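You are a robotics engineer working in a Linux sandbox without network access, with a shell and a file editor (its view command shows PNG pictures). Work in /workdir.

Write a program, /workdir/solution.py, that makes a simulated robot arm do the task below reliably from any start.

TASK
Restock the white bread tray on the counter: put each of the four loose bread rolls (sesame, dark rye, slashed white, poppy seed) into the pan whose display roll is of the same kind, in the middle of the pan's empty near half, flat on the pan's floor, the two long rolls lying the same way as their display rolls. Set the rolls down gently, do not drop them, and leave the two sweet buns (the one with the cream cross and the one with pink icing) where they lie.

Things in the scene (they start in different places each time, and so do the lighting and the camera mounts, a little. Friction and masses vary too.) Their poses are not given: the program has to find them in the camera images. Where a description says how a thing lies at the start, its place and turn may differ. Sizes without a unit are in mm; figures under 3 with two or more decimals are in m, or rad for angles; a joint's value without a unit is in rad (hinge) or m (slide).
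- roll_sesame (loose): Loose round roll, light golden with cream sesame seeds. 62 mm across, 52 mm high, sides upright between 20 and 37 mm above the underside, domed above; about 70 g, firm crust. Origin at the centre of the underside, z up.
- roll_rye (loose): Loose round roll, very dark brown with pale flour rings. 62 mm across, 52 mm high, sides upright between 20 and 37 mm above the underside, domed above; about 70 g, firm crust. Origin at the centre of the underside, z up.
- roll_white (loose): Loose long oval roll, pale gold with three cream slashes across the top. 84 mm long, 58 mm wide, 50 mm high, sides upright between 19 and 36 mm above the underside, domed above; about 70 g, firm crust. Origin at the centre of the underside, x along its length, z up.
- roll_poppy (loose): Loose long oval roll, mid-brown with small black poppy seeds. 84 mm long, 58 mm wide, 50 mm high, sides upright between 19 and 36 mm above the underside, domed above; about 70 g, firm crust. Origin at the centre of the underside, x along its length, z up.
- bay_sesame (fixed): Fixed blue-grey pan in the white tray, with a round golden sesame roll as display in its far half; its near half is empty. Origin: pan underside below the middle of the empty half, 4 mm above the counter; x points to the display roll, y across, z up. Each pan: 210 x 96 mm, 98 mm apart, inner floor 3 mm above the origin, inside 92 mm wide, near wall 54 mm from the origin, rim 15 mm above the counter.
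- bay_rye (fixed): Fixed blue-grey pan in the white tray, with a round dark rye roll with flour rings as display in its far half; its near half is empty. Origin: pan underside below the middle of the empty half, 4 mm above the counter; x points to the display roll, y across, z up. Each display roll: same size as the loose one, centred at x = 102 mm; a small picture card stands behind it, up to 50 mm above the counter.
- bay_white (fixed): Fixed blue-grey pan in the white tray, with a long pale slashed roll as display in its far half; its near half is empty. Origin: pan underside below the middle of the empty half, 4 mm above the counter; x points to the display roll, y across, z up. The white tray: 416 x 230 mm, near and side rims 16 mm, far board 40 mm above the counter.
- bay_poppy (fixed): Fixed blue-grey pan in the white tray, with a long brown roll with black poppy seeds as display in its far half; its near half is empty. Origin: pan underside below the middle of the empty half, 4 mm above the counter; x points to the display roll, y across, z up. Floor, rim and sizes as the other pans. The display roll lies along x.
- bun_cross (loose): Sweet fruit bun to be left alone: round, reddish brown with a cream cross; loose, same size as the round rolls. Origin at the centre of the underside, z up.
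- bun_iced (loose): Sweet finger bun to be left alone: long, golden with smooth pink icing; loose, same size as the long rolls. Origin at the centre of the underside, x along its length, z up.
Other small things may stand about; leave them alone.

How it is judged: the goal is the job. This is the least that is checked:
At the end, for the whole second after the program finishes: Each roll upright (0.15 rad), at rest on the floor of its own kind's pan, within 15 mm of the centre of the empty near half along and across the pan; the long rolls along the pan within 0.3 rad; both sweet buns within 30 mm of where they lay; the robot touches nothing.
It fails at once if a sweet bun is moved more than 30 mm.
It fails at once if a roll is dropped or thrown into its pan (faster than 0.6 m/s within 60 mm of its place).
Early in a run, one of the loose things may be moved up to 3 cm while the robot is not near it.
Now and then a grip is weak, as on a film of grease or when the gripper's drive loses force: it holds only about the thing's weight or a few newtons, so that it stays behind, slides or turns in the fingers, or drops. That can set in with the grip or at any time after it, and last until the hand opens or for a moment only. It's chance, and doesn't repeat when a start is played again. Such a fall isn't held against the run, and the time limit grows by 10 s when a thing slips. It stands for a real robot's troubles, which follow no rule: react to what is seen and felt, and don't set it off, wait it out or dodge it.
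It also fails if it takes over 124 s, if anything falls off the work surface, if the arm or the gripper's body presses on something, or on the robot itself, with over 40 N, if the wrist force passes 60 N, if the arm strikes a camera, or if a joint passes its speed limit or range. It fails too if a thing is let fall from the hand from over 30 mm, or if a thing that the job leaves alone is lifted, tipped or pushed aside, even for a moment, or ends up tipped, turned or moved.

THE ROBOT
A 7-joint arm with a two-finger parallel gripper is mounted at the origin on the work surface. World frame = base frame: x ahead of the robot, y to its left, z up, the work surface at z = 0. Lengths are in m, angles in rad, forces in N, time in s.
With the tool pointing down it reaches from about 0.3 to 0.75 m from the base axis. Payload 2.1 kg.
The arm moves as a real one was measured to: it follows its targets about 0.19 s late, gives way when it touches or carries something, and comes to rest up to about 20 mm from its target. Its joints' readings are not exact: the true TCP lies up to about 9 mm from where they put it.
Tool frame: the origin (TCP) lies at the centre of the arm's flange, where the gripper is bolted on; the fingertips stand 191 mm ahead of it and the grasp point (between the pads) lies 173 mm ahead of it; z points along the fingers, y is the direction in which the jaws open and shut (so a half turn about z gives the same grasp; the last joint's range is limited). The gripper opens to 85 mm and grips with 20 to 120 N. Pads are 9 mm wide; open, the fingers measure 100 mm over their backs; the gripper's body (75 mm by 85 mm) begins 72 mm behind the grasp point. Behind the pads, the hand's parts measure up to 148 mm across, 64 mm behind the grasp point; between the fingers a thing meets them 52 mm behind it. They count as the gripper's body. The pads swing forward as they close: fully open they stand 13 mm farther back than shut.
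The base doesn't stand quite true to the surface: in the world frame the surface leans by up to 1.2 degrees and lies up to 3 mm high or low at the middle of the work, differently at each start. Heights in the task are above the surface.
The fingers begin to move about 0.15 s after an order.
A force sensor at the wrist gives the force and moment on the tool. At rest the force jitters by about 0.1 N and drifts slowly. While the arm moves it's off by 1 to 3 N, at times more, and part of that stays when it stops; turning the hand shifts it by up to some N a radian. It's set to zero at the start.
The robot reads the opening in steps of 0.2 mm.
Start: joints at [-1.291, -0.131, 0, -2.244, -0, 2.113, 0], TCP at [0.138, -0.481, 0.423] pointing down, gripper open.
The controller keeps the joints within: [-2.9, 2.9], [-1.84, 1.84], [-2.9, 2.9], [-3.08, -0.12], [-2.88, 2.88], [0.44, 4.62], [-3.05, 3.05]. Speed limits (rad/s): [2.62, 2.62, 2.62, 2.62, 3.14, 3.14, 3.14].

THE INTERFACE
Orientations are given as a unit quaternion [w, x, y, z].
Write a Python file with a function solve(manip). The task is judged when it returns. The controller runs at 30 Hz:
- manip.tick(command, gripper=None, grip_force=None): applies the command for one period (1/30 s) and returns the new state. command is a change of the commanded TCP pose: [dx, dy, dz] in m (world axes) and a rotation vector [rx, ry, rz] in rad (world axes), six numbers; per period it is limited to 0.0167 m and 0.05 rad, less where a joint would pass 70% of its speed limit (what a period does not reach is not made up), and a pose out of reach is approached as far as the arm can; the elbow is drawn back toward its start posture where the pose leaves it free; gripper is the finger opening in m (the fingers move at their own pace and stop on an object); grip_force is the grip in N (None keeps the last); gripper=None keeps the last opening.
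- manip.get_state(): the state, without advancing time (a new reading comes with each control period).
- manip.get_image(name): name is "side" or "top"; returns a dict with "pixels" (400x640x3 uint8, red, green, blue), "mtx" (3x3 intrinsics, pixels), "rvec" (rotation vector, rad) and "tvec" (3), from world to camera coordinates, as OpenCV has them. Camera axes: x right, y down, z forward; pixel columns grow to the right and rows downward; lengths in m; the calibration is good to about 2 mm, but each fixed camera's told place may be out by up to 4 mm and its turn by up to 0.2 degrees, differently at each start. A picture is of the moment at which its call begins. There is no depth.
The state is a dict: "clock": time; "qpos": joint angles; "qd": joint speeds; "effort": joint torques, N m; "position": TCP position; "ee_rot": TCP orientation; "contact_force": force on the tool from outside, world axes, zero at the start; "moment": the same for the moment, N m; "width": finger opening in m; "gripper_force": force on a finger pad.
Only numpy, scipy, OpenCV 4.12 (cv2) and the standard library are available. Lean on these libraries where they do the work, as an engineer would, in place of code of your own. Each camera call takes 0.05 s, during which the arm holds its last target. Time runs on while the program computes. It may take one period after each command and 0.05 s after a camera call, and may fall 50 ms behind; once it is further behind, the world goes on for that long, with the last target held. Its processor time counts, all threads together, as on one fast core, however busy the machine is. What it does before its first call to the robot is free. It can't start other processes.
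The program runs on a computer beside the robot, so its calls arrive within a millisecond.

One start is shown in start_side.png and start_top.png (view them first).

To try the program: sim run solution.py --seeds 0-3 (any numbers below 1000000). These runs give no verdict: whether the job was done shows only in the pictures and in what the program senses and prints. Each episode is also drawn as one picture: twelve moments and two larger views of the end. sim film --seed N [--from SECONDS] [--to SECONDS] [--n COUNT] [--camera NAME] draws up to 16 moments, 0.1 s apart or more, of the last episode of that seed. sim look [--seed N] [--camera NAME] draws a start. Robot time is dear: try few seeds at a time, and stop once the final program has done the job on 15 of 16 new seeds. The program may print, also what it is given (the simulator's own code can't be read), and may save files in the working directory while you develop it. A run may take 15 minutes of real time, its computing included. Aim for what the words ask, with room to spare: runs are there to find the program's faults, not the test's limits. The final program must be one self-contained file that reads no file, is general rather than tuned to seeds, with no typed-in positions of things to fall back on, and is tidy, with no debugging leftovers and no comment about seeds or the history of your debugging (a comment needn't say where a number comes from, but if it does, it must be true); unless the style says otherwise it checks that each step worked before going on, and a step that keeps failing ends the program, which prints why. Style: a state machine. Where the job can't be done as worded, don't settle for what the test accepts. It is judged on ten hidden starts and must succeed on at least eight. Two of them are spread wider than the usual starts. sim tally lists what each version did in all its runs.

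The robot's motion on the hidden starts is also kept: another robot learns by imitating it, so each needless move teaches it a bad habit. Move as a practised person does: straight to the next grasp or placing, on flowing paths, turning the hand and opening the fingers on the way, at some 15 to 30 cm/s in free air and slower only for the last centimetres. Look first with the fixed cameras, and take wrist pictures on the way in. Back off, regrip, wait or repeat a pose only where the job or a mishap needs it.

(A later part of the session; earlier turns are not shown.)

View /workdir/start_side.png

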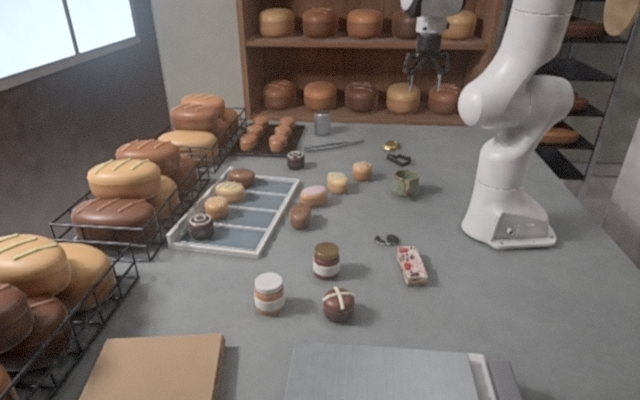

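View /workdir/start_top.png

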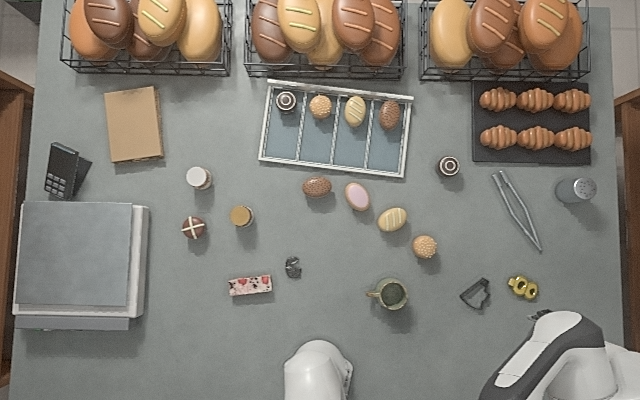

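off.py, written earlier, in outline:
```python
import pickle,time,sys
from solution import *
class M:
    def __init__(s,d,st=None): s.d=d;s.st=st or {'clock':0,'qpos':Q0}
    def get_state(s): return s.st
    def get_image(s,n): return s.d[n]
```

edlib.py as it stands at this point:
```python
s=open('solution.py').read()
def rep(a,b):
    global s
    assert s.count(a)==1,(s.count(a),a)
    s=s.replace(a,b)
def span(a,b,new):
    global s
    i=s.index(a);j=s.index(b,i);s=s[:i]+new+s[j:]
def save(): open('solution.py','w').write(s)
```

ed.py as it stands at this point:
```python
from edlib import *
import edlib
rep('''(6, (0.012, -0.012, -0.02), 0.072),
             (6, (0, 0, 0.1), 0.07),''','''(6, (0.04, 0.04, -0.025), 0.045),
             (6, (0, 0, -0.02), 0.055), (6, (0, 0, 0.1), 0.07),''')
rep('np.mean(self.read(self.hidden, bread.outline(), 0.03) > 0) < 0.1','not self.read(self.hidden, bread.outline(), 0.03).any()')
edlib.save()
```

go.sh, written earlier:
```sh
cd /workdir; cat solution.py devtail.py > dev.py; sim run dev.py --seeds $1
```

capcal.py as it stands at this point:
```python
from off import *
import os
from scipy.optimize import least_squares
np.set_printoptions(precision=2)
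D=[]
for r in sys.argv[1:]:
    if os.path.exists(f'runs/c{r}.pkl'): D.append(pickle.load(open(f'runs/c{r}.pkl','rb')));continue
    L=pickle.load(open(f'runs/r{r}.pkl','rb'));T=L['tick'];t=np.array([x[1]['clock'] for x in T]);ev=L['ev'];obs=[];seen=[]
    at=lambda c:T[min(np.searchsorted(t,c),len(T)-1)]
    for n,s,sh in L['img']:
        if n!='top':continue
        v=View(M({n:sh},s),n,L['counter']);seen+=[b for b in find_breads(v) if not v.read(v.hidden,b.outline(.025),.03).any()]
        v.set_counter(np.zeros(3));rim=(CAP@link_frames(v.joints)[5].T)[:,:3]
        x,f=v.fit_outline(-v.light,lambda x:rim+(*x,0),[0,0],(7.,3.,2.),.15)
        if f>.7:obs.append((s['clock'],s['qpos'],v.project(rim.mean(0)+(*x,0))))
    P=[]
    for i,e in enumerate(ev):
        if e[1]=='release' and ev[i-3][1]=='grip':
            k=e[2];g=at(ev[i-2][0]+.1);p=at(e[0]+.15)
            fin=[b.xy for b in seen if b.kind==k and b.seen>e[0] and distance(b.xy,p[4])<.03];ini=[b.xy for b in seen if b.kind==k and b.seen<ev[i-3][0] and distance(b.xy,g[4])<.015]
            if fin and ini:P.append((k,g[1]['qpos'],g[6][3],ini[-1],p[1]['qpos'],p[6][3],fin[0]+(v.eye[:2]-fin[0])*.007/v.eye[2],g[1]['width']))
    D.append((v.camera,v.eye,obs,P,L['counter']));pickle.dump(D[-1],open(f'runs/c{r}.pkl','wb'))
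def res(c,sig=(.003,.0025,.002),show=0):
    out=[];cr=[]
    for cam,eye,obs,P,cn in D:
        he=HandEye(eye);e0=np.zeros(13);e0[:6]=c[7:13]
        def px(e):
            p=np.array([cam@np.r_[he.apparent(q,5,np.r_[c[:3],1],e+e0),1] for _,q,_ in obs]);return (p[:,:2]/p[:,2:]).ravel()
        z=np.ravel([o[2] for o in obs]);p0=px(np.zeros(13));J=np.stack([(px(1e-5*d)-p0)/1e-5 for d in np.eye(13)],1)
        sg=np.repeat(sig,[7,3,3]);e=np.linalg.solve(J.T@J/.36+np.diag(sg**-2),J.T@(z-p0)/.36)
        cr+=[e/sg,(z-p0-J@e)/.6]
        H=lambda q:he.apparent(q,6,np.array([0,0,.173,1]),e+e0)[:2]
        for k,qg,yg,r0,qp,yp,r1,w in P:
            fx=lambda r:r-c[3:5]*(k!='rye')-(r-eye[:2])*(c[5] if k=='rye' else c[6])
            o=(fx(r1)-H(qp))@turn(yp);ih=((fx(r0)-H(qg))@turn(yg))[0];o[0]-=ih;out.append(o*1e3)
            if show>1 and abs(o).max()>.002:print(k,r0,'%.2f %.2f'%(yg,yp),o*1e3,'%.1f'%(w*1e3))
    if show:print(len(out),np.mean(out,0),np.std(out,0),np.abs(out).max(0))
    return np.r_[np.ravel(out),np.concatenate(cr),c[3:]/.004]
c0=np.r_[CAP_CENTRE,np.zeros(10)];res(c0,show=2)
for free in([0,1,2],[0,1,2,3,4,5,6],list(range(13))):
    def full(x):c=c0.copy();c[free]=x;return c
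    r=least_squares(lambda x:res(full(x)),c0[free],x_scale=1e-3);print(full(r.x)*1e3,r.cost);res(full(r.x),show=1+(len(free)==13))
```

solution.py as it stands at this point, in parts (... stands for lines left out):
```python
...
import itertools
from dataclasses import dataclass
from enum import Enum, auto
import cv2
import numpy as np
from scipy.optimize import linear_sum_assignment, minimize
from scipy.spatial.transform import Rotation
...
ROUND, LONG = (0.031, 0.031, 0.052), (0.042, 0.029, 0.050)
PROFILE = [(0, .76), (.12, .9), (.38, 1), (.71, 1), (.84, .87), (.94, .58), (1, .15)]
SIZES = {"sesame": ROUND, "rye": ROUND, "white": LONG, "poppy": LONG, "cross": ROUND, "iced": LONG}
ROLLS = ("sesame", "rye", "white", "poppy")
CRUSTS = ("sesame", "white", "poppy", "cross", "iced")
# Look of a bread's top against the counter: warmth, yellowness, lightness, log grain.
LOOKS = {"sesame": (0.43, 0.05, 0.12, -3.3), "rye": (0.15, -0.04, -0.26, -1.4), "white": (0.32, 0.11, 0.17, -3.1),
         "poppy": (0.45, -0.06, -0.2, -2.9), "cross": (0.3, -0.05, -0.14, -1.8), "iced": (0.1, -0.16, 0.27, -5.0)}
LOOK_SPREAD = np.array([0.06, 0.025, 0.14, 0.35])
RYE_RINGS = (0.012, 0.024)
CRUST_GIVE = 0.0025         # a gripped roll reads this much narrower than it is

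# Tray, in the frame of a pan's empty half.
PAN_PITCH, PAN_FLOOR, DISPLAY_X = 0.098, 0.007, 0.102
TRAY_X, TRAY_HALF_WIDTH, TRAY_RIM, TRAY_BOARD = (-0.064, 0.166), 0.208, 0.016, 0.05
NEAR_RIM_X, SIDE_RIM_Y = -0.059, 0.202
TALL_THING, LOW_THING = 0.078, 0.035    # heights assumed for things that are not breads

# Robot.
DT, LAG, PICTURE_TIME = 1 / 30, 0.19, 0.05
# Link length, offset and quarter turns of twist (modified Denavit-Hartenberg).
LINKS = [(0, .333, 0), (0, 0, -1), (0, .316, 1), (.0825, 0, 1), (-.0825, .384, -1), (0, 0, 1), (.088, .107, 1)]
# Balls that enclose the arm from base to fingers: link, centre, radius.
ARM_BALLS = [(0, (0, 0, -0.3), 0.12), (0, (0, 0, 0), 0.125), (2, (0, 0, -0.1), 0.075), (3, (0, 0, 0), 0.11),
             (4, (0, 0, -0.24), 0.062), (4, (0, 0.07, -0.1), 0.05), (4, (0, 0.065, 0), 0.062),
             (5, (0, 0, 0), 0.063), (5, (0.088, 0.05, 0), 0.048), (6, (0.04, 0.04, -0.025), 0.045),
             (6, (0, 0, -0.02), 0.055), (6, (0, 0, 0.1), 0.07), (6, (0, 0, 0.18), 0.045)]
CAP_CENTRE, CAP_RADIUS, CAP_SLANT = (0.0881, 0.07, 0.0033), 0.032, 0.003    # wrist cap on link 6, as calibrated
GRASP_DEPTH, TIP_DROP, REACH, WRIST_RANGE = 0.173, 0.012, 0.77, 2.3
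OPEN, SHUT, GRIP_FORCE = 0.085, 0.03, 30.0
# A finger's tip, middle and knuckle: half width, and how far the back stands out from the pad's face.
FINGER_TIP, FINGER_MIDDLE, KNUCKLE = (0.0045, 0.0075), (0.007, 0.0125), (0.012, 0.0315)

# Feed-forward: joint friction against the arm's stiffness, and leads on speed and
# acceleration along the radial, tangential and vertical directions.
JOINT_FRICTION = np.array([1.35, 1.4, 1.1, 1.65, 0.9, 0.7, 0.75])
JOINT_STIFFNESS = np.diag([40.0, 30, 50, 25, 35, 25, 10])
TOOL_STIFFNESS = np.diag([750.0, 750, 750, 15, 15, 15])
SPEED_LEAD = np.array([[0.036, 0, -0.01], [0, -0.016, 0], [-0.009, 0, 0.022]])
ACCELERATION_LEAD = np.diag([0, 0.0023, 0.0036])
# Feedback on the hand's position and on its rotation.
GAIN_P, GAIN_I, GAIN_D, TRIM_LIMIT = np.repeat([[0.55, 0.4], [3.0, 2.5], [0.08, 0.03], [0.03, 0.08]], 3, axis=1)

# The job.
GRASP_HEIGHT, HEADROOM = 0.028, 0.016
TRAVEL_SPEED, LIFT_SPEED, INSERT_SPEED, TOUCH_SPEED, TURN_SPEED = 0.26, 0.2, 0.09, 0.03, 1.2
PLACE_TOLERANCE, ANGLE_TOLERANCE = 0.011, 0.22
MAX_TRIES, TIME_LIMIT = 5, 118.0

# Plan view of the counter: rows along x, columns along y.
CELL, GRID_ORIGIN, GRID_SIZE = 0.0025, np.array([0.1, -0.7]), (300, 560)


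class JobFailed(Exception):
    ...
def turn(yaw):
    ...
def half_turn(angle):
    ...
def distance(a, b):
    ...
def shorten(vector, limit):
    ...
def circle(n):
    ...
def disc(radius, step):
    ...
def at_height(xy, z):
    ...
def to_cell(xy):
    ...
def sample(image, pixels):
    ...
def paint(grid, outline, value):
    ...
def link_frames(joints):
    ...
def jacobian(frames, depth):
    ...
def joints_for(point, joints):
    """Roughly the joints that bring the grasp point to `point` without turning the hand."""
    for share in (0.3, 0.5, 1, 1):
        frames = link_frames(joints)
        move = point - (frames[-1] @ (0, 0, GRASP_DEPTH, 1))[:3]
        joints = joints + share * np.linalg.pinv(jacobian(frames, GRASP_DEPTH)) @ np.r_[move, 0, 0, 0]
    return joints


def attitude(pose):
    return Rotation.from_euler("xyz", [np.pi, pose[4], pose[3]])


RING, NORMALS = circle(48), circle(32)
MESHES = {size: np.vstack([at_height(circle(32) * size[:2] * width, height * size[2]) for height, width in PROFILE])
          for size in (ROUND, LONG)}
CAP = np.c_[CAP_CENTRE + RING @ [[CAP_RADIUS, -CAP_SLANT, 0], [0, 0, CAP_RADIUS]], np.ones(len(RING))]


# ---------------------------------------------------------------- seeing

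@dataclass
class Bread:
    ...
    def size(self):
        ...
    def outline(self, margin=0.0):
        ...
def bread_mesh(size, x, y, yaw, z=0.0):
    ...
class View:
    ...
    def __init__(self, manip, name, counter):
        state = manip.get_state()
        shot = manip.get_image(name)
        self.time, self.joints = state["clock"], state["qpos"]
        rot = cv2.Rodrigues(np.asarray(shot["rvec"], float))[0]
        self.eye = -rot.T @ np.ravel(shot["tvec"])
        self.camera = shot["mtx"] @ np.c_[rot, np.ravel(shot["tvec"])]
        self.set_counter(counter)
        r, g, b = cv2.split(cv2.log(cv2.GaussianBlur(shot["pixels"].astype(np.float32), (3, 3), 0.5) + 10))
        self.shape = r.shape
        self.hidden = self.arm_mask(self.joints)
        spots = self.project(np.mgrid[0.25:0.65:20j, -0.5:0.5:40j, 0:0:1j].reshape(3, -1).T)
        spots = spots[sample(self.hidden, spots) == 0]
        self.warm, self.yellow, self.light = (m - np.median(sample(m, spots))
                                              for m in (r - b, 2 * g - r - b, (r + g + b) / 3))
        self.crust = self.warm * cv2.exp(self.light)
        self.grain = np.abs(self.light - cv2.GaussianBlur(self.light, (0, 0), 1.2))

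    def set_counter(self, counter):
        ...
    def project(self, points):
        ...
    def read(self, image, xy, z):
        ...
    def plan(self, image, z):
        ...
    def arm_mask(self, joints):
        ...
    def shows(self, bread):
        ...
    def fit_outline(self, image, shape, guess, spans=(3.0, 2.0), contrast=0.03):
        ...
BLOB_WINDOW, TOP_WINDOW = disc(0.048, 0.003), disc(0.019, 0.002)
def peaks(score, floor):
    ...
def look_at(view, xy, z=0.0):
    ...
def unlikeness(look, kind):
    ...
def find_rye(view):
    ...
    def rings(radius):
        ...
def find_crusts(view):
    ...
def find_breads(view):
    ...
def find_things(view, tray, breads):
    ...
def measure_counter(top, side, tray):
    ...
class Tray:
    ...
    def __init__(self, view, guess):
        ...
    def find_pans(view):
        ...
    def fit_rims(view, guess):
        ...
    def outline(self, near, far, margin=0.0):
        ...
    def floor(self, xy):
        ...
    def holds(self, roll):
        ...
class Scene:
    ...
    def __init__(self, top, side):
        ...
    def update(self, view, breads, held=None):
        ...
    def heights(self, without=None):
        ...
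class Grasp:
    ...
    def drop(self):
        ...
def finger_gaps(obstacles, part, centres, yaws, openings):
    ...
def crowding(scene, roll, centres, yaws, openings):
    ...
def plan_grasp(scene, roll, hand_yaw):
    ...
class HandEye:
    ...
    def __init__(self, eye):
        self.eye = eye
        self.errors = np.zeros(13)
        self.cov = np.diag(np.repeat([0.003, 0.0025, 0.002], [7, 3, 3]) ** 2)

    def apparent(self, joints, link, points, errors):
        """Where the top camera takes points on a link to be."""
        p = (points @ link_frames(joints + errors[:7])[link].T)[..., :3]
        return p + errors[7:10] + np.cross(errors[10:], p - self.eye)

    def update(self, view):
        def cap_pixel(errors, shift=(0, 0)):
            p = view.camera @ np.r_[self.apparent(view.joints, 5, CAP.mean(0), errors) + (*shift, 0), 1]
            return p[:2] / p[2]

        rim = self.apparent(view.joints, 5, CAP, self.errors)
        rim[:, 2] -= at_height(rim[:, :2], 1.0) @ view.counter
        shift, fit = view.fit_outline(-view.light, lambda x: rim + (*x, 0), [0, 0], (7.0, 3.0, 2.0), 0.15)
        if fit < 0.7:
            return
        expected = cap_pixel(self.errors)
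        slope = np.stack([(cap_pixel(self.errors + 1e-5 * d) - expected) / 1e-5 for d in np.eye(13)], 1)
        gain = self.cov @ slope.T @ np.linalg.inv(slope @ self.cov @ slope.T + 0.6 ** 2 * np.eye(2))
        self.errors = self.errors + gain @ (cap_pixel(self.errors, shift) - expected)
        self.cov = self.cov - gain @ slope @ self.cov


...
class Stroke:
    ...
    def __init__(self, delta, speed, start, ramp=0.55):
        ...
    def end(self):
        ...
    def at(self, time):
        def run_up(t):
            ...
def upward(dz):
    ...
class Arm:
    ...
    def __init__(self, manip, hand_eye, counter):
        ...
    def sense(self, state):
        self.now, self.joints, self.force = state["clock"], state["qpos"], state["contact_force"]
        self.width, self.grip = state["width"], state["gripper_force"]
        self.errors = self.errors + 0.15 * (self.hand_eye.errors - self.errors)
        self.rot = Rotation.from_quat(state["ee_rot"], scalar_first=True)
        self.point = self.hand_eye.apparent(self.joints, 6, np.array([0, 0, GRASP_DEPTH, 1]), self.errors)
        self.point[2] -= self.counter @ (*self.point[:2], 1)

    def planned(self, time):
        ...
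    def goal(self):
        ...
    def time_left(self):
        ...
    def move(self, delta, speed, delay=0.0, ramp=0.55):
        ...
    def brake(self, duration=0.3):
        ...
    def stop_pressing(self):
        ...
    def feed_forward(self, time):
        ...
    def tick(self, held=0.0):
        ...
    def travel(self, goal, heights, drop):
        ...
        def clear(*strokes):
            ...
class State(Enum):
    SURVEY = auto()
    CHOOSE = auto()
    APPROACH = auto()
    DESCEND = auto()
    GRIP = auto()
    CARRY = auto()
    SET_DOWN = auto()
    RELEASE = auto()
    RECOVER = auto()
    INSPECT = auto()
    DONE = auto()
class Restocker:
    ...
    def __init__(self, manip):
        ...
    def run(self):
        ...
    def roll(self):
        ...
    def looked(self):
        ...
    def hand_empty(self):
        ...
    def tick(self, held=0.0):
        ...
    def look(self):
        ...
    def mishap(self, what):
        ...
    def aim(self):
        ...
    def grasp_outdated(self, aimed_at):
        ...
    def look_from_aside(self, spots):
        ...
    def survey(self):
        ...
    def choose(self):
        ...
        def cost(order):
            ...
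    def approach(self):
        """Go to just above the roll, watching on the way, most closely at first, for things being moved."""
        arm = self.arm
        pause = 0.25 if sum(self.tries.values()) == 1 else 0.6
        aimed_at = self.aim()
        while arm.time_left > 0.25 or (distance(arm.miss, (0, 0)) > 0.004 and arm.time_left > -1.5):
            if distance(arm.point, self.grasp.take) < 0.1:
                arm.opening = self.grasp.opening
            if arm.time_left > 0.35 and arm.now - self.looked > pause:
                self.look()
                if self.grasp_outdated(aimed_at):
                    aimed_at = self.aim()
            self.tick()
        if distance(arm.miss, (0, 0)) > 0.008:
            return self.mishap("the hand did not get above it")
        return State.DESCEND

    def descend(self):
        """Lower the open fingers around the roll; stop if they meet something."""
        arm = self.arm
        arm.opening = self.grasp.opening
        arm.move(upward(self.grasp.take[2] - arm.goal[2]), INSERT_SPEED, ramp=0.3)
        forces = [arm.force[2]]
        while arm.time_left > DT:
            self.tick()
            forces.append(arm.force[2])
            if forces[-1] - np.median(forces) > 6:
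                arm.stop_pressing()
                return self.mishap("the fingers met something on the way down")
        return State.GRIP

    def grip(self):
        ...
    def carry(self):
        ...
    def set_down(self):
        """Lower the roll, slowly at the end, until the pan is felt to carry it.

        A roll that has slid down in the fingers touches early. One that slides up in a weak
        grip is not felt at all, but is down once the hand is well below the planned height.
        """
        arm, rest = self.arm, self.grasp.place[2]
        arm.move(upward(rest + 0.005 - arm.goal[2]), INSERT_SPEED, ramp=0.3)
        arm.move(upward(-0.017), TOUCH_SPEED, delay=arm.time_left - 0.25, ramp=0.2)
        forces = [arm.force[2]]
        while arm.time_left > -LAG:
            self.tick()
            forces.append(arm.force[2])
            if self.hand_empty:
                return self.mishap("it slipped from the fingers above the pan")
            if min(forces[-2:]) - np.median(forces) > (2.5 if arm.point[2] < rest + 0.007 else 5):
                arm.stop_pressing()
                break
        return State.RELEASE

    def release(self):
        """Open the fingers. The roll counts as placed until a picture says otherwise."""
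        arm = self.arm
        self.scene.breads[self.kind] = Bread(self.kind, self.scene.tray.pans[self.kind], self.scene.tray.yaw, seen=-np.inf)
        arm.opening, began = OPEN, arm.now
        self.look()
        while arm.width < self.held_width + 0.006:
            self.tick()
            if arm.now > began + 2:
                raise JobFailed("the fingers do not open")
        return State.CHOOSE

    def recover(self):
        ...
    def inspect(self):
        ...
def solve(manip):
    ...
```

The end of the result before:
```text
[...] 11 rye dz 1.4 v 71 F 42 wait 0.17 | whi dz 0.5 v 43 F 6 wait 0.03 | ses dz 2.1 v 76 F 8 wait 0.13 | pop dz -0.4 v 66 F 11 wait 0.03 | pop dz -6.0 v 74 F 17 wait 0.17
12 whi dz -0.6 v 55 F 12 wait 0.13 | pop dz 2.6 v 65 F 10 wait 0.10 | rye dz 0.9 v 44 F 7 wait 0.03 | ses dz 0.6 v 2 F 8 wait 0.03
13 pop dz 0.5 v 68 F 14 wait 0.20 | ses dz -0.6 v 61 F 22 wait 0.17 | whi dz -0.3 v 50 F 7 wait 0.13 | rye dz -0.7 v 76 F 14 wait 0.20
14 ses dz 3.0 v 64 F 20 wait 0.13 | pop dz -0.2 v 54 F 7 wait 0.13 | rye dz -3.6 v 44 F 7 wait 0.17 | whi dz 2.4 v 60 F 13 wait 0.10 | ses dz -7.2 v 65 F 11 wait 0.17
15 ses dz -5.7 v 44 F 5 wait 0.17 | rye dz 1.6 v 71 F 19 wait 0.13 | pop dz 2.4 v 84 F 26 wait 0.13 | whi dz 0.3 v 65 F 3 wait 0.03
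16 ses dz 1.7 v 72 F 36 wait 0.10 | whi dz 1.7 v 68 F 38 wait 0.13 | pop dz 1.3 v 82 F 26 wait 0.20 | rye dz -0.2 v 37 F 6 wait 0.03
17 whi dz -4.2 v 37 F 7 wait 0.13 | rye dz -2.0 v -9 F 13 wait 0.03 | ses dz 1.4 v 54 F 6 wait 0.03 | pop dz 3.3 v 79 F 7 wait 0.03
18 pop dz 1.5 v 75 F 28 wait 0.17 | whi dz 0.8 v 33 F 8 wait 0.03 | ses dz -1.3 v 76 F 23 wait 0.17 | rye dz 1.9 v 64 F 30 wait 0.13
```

```bash
cd /workdir; cat > cs.py <<'E'
from off import *
O=[]
for r in sys.argv[1:]:
    L=pickle.load(open(f'runs/r{r}.pkl','rb'));he=None;o=[];ev=[e[0] for e in L['ev'] if e[1]=='grip'][0]
    print(r,'grip at %.1f'%ev)
    for n,s,sh in L['img']:
        if n!='top' or s['clock']>ev+2:continue
        v=View(M({n:sh},s),n,np.zeros(3));he=he or HandEye(v.eye)
        rim=(CAP@link_frames(v.joints)[5].T)[:,:3]
        x,f=v.fit_outline(-v.light,lambda x:rim+(*x,0),[0,0],(7.,3.,2.),.15);he.update(v)
        P=np.array([0,0,.173,1]);d=he.apparent(v.joints,6,P,he.errors)-he.apparent(v.joints,6,P,0*he.errors)
        print('   %.2f'%s['clock'],v.project(rim.mean(0)),x*1e3,'%.2f'%f,d*1e3)
        px=v.project(rim+[*x,0]);c=px.mean(0);Mx=np.array([[3,0,100-3*c[0]],[0,3,100-3*c[1]]])
        a=cv2.warpAffine(sh['pixels'][:,:,::-1],Mx,(200,200),flags=cv2.INTER_CUBIC)
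        cv2.polylines(a,[((px@Mx[:,:2].T+Mx[:,2])*16).astype('i4')],True,(0,255,0),1,cv2.LINE_AA,4);o.append(a)
    O.append(np.hstack((o+[o[0]*0]*9)[:9]))
cv2.imwrite('a.png',np.vstack(O))
E
OMP_NUM_THREADS=1 python3 cs.py 11 14 15 16
```

View /workdir/a.png

```text
11 grip at 3.0
   0.34 [687.2 387.5] [0. 0.] 0.00 [0. 0. 0.]
   0.64 [687.3 387.5] [0. 0.] 0.00 [0. 0. 0.]
   0.96 [686.2 385. ] [0. 0.] 0.00 [0. 0. 0.]
   1.27 [676.4 349.6] [-7.7 16.3] 0.09 [0. 0. 0.]
   1.59 [641.1 285.5] [1.4 3.4] 0.56 [0. 0. 0.]
   1.91 [604.6 233.1] [0.6 5. ] 0.50 [0. 0. 0.]
   3.02 [560.3 201.5] [-0.6  6.6] 0.66 [0. 0. 0.]
   4.08 [574.8 199.2] [-0.5  6.7] 0.66 [0. 0. 0.]
14 grip at 2.6
   0.05 [701.5 401.7] [0. 0.] 0.00 [0. 0. 0.]
   0.35 [701.6 401.7] [0. 0.] 0.00 [0. 0. 0.]
   0.67 [696.7 395.8] [0. 0.] 0.00 [0. 0. 0.]
   0.98 [667.9 350.2] [0. 0.] 0.00 [0. 0. 0.]
   1.27 [620.6 294.4] [-0.2  8.5] 0.44 [0. 0. 0.]
   2.62 [531.1 216.5] [-2.4  9.8] 0.84 [-2.7  8.6 -4.3]
   3.67 [544.8 212. ] [-2.1  9.7] 0.75 [-2.7  8.7 -4.6]
15 grip at 2.7
   0.05 [679.5 396. ] [0. 0.] 0.00 [0. 0. 0.]
   0.35 [679.5 396. ] [0. 0.] 0.00 [0. 0. 0.]
   0.67 [674.4 392.8] [0. 0.] 0.00 [0. 0. 0.]
   0.98 [648.5 363.6] [-5.3 -0.5] 0.38 [0. 0. 0.]
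   1.27 [599.4 318.8] [-5.5 -0.1] 0.34 [0. 0. 0.]
   1.58 [541.2 274.7] [-6.7 -0.3] 0.56 [0. 0. 0.]
   2.77 [474.4 230.4] [-4.9  4.2] 0.72 [-5.2  3.8 -1.7]
   3.82 [480.5 226.2] [-5.1  4.4] 0.88 [-5.6  4.  -1.9]
16 grip at 2.5
   0.05 [688.1 401.1] [0. 0.] 0.00 [0. 0. 0.]
   0.36 [688.  401.1] [0. 0.] 0.00 [0. 0. 0.]
   0.68 [676.2 392.7] [0. 0.] 0.00 [0. 0. 0.]
   0.99 [625.6 349.2] [1.6 2.3] 0.50 [0. 0. 0.]
   1.31 [559.  303.2] [0.9 4.2] 0.72 [ 0.4  3.5 -1.8]
   2.52 [483.4 254. ] [-0.8  5.2] 0.97 [-0.7  4.7 -1.8]
   3.58 [490.7 248.3] [-0.5  5. ] 0.97 [-1.   4.8 -1.8]
```

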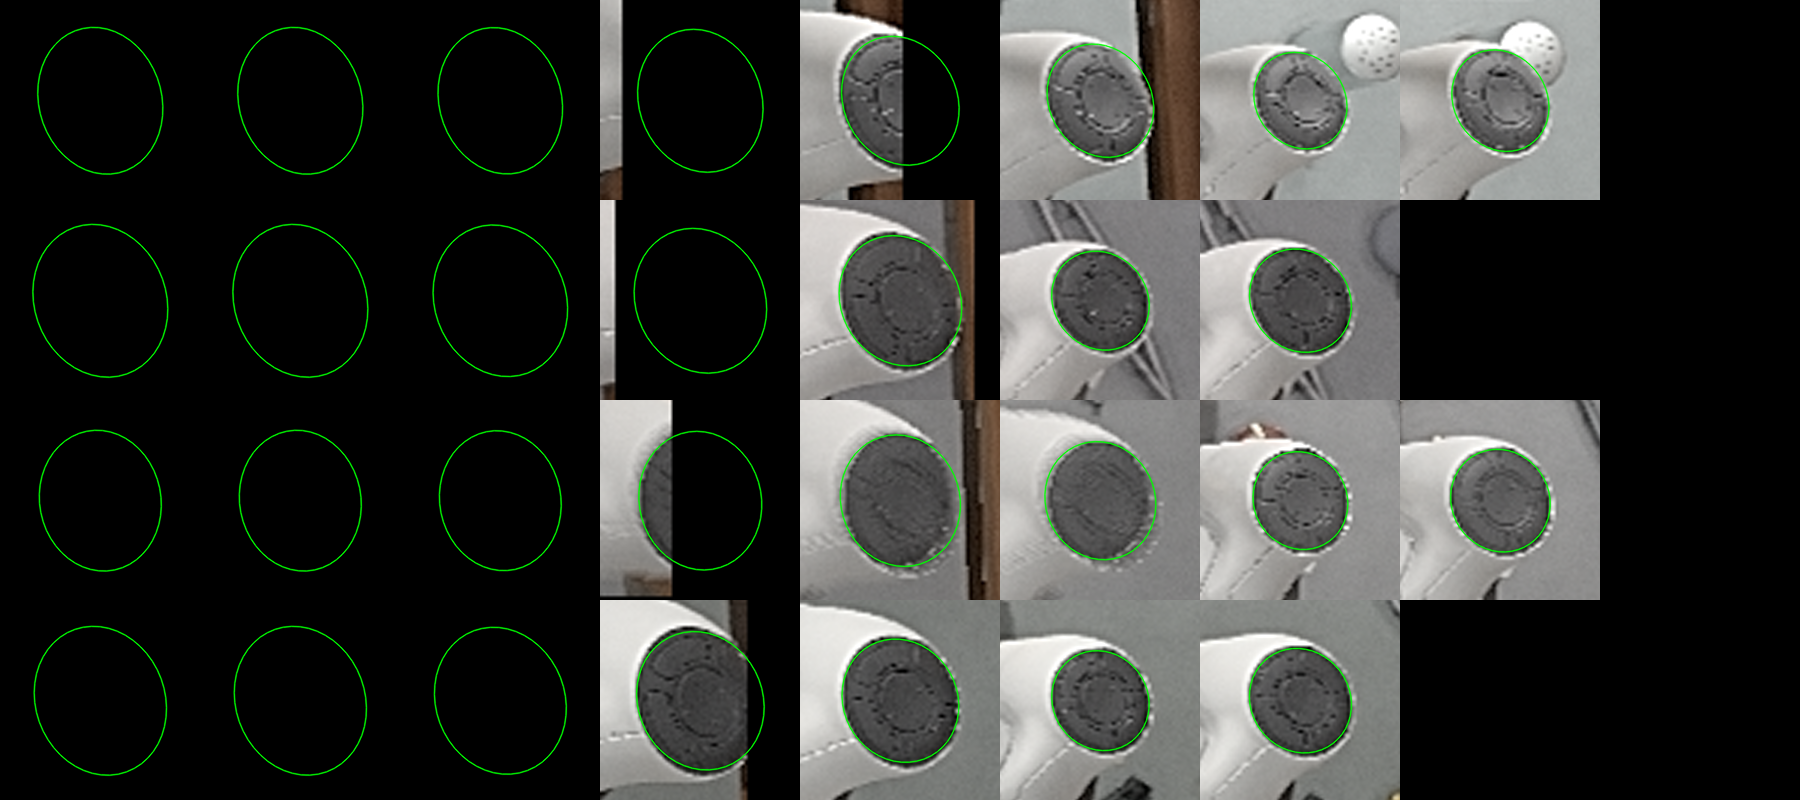

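```bash
cd /workdir; cat > capshape.py <<'E'
from off import *
from scipy.optimize import least_squares
np.set_printoptions(precision=2)
D=[]
for r in range(8,19):
    L=pickle.load(open(f'runs/r{r}.pkl','rb'))
    for n,s,sh in L['img']:
        if n!='top' or s['clock']<1.5 or np.abs(s['qd']).max()>.12:continue
        v=View(M({n:sh},s),n,np.zeros(3));F=link_frames(v.joints)[5];rim=(CAP@F.T)[:,:3]
        x,f=v.fit_outline(-v.light,lambda x:rim+(*x,0),[0,0],(7.,3.,2.),.15)
        px=v.project(rim+(*x,0));c=px.mean(0);u=px-c;u/=np.linalg.norm(u,axis=1)[:,None];st=np.arange(-4,4.01,.1)
        cut=sample(v.light,px[:,None]+st[:,None]*u[:,None]);fall=cut[:,16:]-cut[:,:-16];cr=np.maximum(fall-.7*fall.max(1,keepdims=True),0)+1e-9
        D.append((v.matrix,F,px+(cr@st[8:-8]/cr.sum(1))[:,None]*u,u,x))
a=np.arctan2(RING[:,1],RING[:,0])
def res(p):
    ring=np.c_[CAP_CENTRE+np.c_[p[0]*RING[:,0]+p[4]*np.cos(2*a),p[2]*RING[:,0]+p[3]*np.cos(2*a),p[1]*RING[:,1]],np.ones(48)];o=[]
    for m,F,e,u,x in D:
        P=(ring@F.T)+[*x,0,0];h=P@m.T;d=((e-h[:,:2]/h[:,2:])*u).sum(1);o.append(d-u@np.linalg.lstsq(u,d,rcond=None)[0])
    return np.ravel(o)
p0=np.array([.032,.032,-.003,0,0]);print(len(D),res(p0).std())
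for n in(3,4):
    r=least_squares(lambda x:res(np.r_[x,np.zeros(5-n)]),p0[:n],x_scale=1e-3,loss='soft_l1',f_scale=.3);print(r.x*1e3,r.fun.std(),np.median(abs(r.fun)))
E
OMP_NUM_THREADS=1 python3 capshape.py
```

```text
90 0.5649010692592198
[34.08 33.18 -9.9 ] 0.4204225242611557 0.16298388915311218
[34.04 33.2  -9.83  0.63] 0.4174545396376763 0.16336519059127608
```

```bash
cd /workdir; cat > ed.py <<'E'
from edlib import *
import edlib
span('CAP_CENTRE, CAP_RADIUS','GRASP_DEPTH,','''# The wrist cap's rim in the frame of link 6, as calibrated from pictures: centre and two half axes.
CAP_CENTRE, CAP_AXES = (0.0881, 0.07, 0.0033), ((0.034, -0.0099, 0), (0, 0, 0.0332))
''')
rep('RING @ [[CAP_RADIUS, -CAP_SLANT, 0], [0, 0, CAP_RADIUS]]','RING @ CAP_AXES')
rep('self.time, self.joints = state["clock"], state["qpos"]','self.time, self.joints, self.joint_speeds = state["clock"], state["qpos"], state["qd"]')
span('    def update(self, view):\n        def cap_pixel','        rim = self.apparent','''    def update(self, view):
        """Correct the estimate by where the cap is in the picture."""
        def cap_pixel(errors, shift=(0, 0)):
            p = view.camera @ np.r_[self.apparent(view.joints, 5, CAP.mean(0), errors) + (*shift, 0), 1]
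            return p[:2] / p[2]

''')
rep('''        if fit < 0.7:
            return
        expected''','''        if fit < 0.6:
            return
        expected''')
rep('''        gain = self.cov @ slope.T @ np.linalg.inv(slope @ self.cov @ slope.T + 0.6 ** 2 * np.eye(2))
''','''        blur = MOTION_BLUR * slope[:, :7] @ view.joint_speeds
        noise = (0.5 / fit ** 2) ** 2 * np.eye(2) + np.outer(blur, blur)
        gain = self.cov @ slope.T @ np.linalg.inv(slope @ self.cov @ slope.T + noise)
''')
rep('''        self.cov = self.cov - gain @ slope @ self.cov
''','''        self.cov = self.cov - gain @ slope @ self.cov
        self.doubt = np.sqrt(np.linalg.eigvalsh(slope @ self.cov @ slope.T)[-1])
''')
rep('''        self.errors = np.zeros(13)
''','''        self.errors = np.zeros(13)
        self.doubt = np.inf     # of the cap's place at its last sighting, in pixels
''')
rep('RYE_RINGS = (0.012, 0.024)','RYE_RINGS = (0.012, 0.024)')
rep('DT, LAG, PICTURE_TIME = 1 / 30, 0.19, 0.05','DT, LAG, PICTURE_TIME, MOTION_BLUR = 1 / 30, 0.19, 0.05, 0.015')
rep('self.errors + 0.15 * (','self.errors + 0.25 * (')
edlib.save()
E
python3 ed.py; rm runs/c*.pkl; sed -i "s/if f>.7:obs/if f>.6 and np.abs(s['qd']).max()<.3:obs/; s/for free in(.*/for free in([0,1,2],[0,1,2,3,4]):/; s/show=1+(len(free)==13)/show=1/; s/res(c0,show=2)/res(c0,show=1)/" capcal.py;  OMP_NUM_THREADS=1 python3 capcal.py $(seq 0 18) &  OMP_NUM_THREADS=1 python3 cs.py 11 14 15 16 17 18| grep -v " 0.00 "; wait
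```

```text
11 grip at 3.0
   1.27 [676.4 349.6] [-5.9  1.9] 0.12 [0. 0. 0.]
   1.59 [641.1 285.5] [1.2 5.7] 0.62 [-0.3  3.1 -2.3]
   1.91 [604.6 233.1] [0.2 7.2] 0.88 [-1.2  4.6 -3.3]
   3.02 [560.3 201.5] [-0.8  7. ] 0.94 [-0.9  5.7 -3.5]
   4.08 [574.8 199.2] [-0.5  6.7] 0.97 [-0.8  5.6 -3.5]
14 grip at 2.6
   1.27 [620.6 294.4] [-0.1  9.1] 1.00 [-3.1  5.4 -3.5]
   2.62 [531.1 216.5] [-2.3  9.7] 1.00 [-2.6  8.6 -4.3]
   3.67 [544.8 212. ] [-2.1  9.5] 1.00 [-2.6  8.5 -4.5]
15 grip at 2.7
   0.98 [648.5 363.6] [-6.7  2.8] 0.47 [0. 0. 0.]
   1.27 [599.4 318.8] [-6.1 -0.1] 0.84 [-4.6  1.4 -0.4]
   1.58 [541.2 274.7] [-7.3 -1.2] 0.81 [-5.3  1.  -0.3]
   2.77 [474.4 230.4] [-4.7  4.2] 1.00 [-5.2  3.8 -1.1]
   3.82 [480.5 226.2] [-5.   3.9] 1.00 [-5.5  3.9 -1.2]
16 grip at 2.5
   0.99 [625.6 349.2] [1.8 3.8] 0.84 [-0.1  1.3 -0.8]
   1.31 [559.  303.2] [0.9 4.2] 1.00 [-0.3  2.3 -1.2]
   2.52 [483.4 254. ] [-0.7  5.1] 1.00 [-0.9  4.8 -1.7]
   3.58 [490.7 248.3] [-0.4  4.8] 1.00 [-0.9  4.8 -1.9]
17 grip at 2.6
   1.27 [622.4 275.8] [1.  2.3] 0.41 [0. 0. 0.]
   2.62 [527.  201.7] [1.4 4.9] 0.97 [ 1.3  4.4 -1.8]
   3.67 [538.1 198.4] [0.9 5. ] 0.97 [ 1.1  4.5 -1.9]
18 grip at 2.8
   1.27 [619.9 266.6] [-3.3  3.5] 0.75 [-2.2  2.8 -2. ]
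   2.78 [547.9 225.2] [-1.6  4.2] 0.94 [-2.   3.5 -2.1]
   3.83 [559.2 223. ] [-1.8  5.4] 1.00 [-1.9  3.8 -2.2]
74 [1.15 0.07] [1.78 1.  ] [5.66 2.83]
[88.48 70.13  3.35  0.    0.    0.    0.    0.    0.    0.    0.    0.    0.  ] 258.0623495155885
74 [1.22 0.08] [1.71 0.93] [5.65 2.6 ]
[88.39 70.15  3.31 -0.16  0.06  0.    0.    0.    0.    0.    0.    0.    0.  ] 257.9516827235209
74 [1.24 0.08] [1.71 0.93] [5.66 2.55]
```

```bash
cd /workdir; cat > ed.py <<'E'
from edlib import *
import edlib
rep('(0.0881, 0.07, 0.0033)','(0.0884, 0.07, 0.0033)')
rep('''            if arm.time_left > 0.35 and arm.now - self.looked > pause:''','''            if (arm.time_left > 0.35 or self.hand_eye.doubt > SURE_CAP) and arm.now - self.looked > pause:''')
rep('''        while arm.time_left > 0.25 or (distance(arm.miss, (0, 0)) > 0.004 and arm.time_left > -1.5):''','''        while arm.time_left > 0.25 or (arm.time_left > -1.5 and (distance(arm.miss, (0, 0)) > 0.004
                                                                 or self.hand_eye.doubt == np.inf)):''')
rep('''        while arm.time_left > DT:
            self.tick()
''','''        while arm.time_left > DT:
            if self.hand_eye.doubt > SURE_CAP and arm.time_left > 0.5 and arm.now - self.looked > 0.3:
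                self.look()
            self.tick()
''')
rep('MAX_TRIES, TIME_LIMIT = 5, 118.0','SURE_CAP = 0.7              # pixels of doubt about the wrist cap that call for no extra picture\nMAX_TRIES, TIME_LIMIT = 5, 118.0')
rep('''rest + 0.005 - arm.goal[2])''','''rest + 0.011 - arm.goal[2])''')
rep('''arm.move(upward(-0.017), TOUCH_SPEED, delay=arm.time_left - 0.25, ramp=0.2)''','''arm.move(upward(-0.02), TOUCH_SPEED, delay=arm.time_left - 0.2, ramp=0.2)''')
rep('''        arm.opening, began = OPEN, arm.now
        self.look()
        while arm.width < self.held_width + 0.006:''','''        # Fully open, the fingers are wider than the pan, which matters if they have sunk below its rim.
        sunk = arm.point[2] < self.grasp.place[2] - 0.005
        arm.opening, began = self.held_width + (0.01 if sunk else 0.019), arm.now
        self.look()
        while arm.width < self.held_width + 0.005:''')
rep('''            if distance(arm.point, self.grasp.take) < 0.1:
''','''            if arm.point[2] > GRASP_HEIGHT + 0.03:
''')
rep('''        arm.opening = self.grasp.opening
        for _ in range(10):''','''        arm.opening = min(self.grasp.opening, 0.075) if arm.opening == SHUT else arm.opening
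        for _ in range(10):''')
edlib.save()
E
python3 ed.py
cat > droptail.py <<'E'

_solve2=solve
def solve(manip):
    st={'n':0,'t':None,'prev':1,'until':-1}
    DELAY={1:0.3,2:1.3,4:1.7,6:0.9}
    class W:
        get_state=staticmethod(manip.get_state);get_image=staticmethod(manip.get_image)
        def tick(s,c,g=None,f=None):
            now=manip.get_state()['clock']
            if g==SHUT and st['prev']!=SHUT: st['n']+=1;st['t']=now+.45+DELAY.get(st['n'],99)
            st['prev']=g
            if g==SHUT and st['t']<now<st['t']+.3: g=.068
            return manip.tick(c,g,f)
    _solve2(W())
E
cat solution.py devtail.py droptail.py > drop.py; bash go.sh 24,31 | grep -v drawn; sim run drop.py --seeds 0-3
```

```text
seed 24: ran (37.61 s, 0.12 s of it while the program computed)
  peaks (forces smoothed over 0.04 s; joint_speed as a share of its limit): {'wrist_N': 6.66, 'joint_speed': 0.5}
  printed:
    24.3 s, white roll: it slipped from the fingers
    All four rolls lie in their pans.
    end errors {'sesame': ([-0.1, -4.4], ''), 'rye': ([2.8, 2.1], ''), 'white': ([0.9, 1.1], 0.0), 'poppy': ([1.5, 1.3], -0.01)}
    buns moved {'cross': 0.2, 'iced': 0.1}
    log 20
seed 31: ran (29.06 s, 0.12 s of it while the program computed)
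  peaks (forces smoothed over 0.04 s; joint_speed as a share of its limit): {'wrist_N': 7.61, 'joint_speed': 0.4}
  printed:
    All four rolls lie in their pans.
    end errors {'sesame': ([2.0, 0.9], ''), 'rye': ([0.7, -6.3], ''), 'white': ([2.0, 0.0], 0.11), 'poppy': ([3.6, 0.4], 0.0)}
    buns moved {'cross': 0.2, 'iced': 2.7}
    log 19
2 run
seed 0: ran (40.53 s, 0.23 s of it while the program computed)
  peaks (forces smoothed over 0.04 s; joint_speed as a share of its limit): {'wrist_N': 6.31, 'joint_speed': 0.43}
  printed:
    4.6 s, rye roll: it slipped from the fingers
    11.0 s, poppy roll: it slipped from the fingers
    24.2 s, white roll: it slipped from the fingers above the pan
    35.9 s, rye roll: it slipped from the fingers
    Stopped: the rye roll is nowhere to be seen upright.
    end errors {'sesame': ([13.2, -4.4], ''), 'rye': ([-35.2, -215.2], ''), 'white': ([-52.2, 110.9], 0.34), 'poppy': ([17.8, 14.7], -0.45)}
    buns moved {'cross': 0.2, 'iced': 0.3}
    log 23
seed 1: ran (18.57 s, 0.15 s of it while the program computed)
  peaks (forces smoothed over 0.04 s; joint_speed as a share of its limit): {'wrist_N': 5.86, 'joint_speed': 0.59}
  printed:
    7.0 s, poppy roll: it slipped from the fingers
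    13.9 s, rye roll: it slipped from the fingers
    Stopped: the rye roll is nowhere to be seen upright.
    end errors {'sesame': ([-134.7, 233.8], ''), 'rye': ([-23.4, 41.3], ''), 'white': ([-81.8, 370.9], -0.97), 'poppy': ([-222.4, 288.2], -0.26)}
    buns moved {'cross': 0.0, 'iced': 0.3}
    log 21
seed 2: ran (16.14 s, 0.12 s of it while the program computed)
  peaks (forces smoothed over 0.04 s; joint_speed as a share of its limit): {'wrist_N': 7.03, 'joint_speed': 0.69}
  printed:
    4.8 s, white roll: it slipped from the fingers
    11.1 s, rye roll: it slipped from the fingers above the pan
    Stopped: the rye roll is nowhere to be seen upright.
    end errors {'sesame': ([-148.5, 225.2], ''), 'rye': ([-5.5, 6.7], ''), 'white': ([-6.0, -393.9], 0.8), 'poppy': ([-125.4, 123.7], 1.31)}
    buns moved {'cross': 0.1, 'iced': 0.4}
    log 22
seed 3: ran (68.46 s, 0.28 s of it while the program computed)
  peaks (forces smoothed over 0.04 s; joint_speed as a share of its limit): {'wrist_N': 15.85, 'joint_speed': 0.5}
  printed:
    4.9 s, sesame roll: it slipped from the fingers
    12.6 s, white roll: it slipped from the fingers
    25.8 s, poppy roll: it slipped from the fingers
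    41.6 s, rye roll: the fingers closed to 30 mm
    57.8 s, white roll: the fingers closed to 50 mm
    64.5 s, white roll: the fingers closed to 49 mm
    Stopped: the white roll is still not in its place after 5 tries.
    end errors {'sesame': ([3.1, 0.3], ''), 'rye': ([2.8, 1.8], ''), 'white': ([9.4, -18.2], 0.63), 'poppy': ([2.4, -0.7], -0.02)}
    buns moved {'cross': 0.2, 'iced': 0.1}
    log 24
seed 0 drawn, picture: /workdir/pics/film_55_0.png
seed 1 drawn, picture: /workdir/pics/film_55_1.png
seed 2 drawn, picture: /workdir/pics/film_55_2.png
seed 3 drawn, picture: /workdir/pics/film_55_3.png
4 run
```

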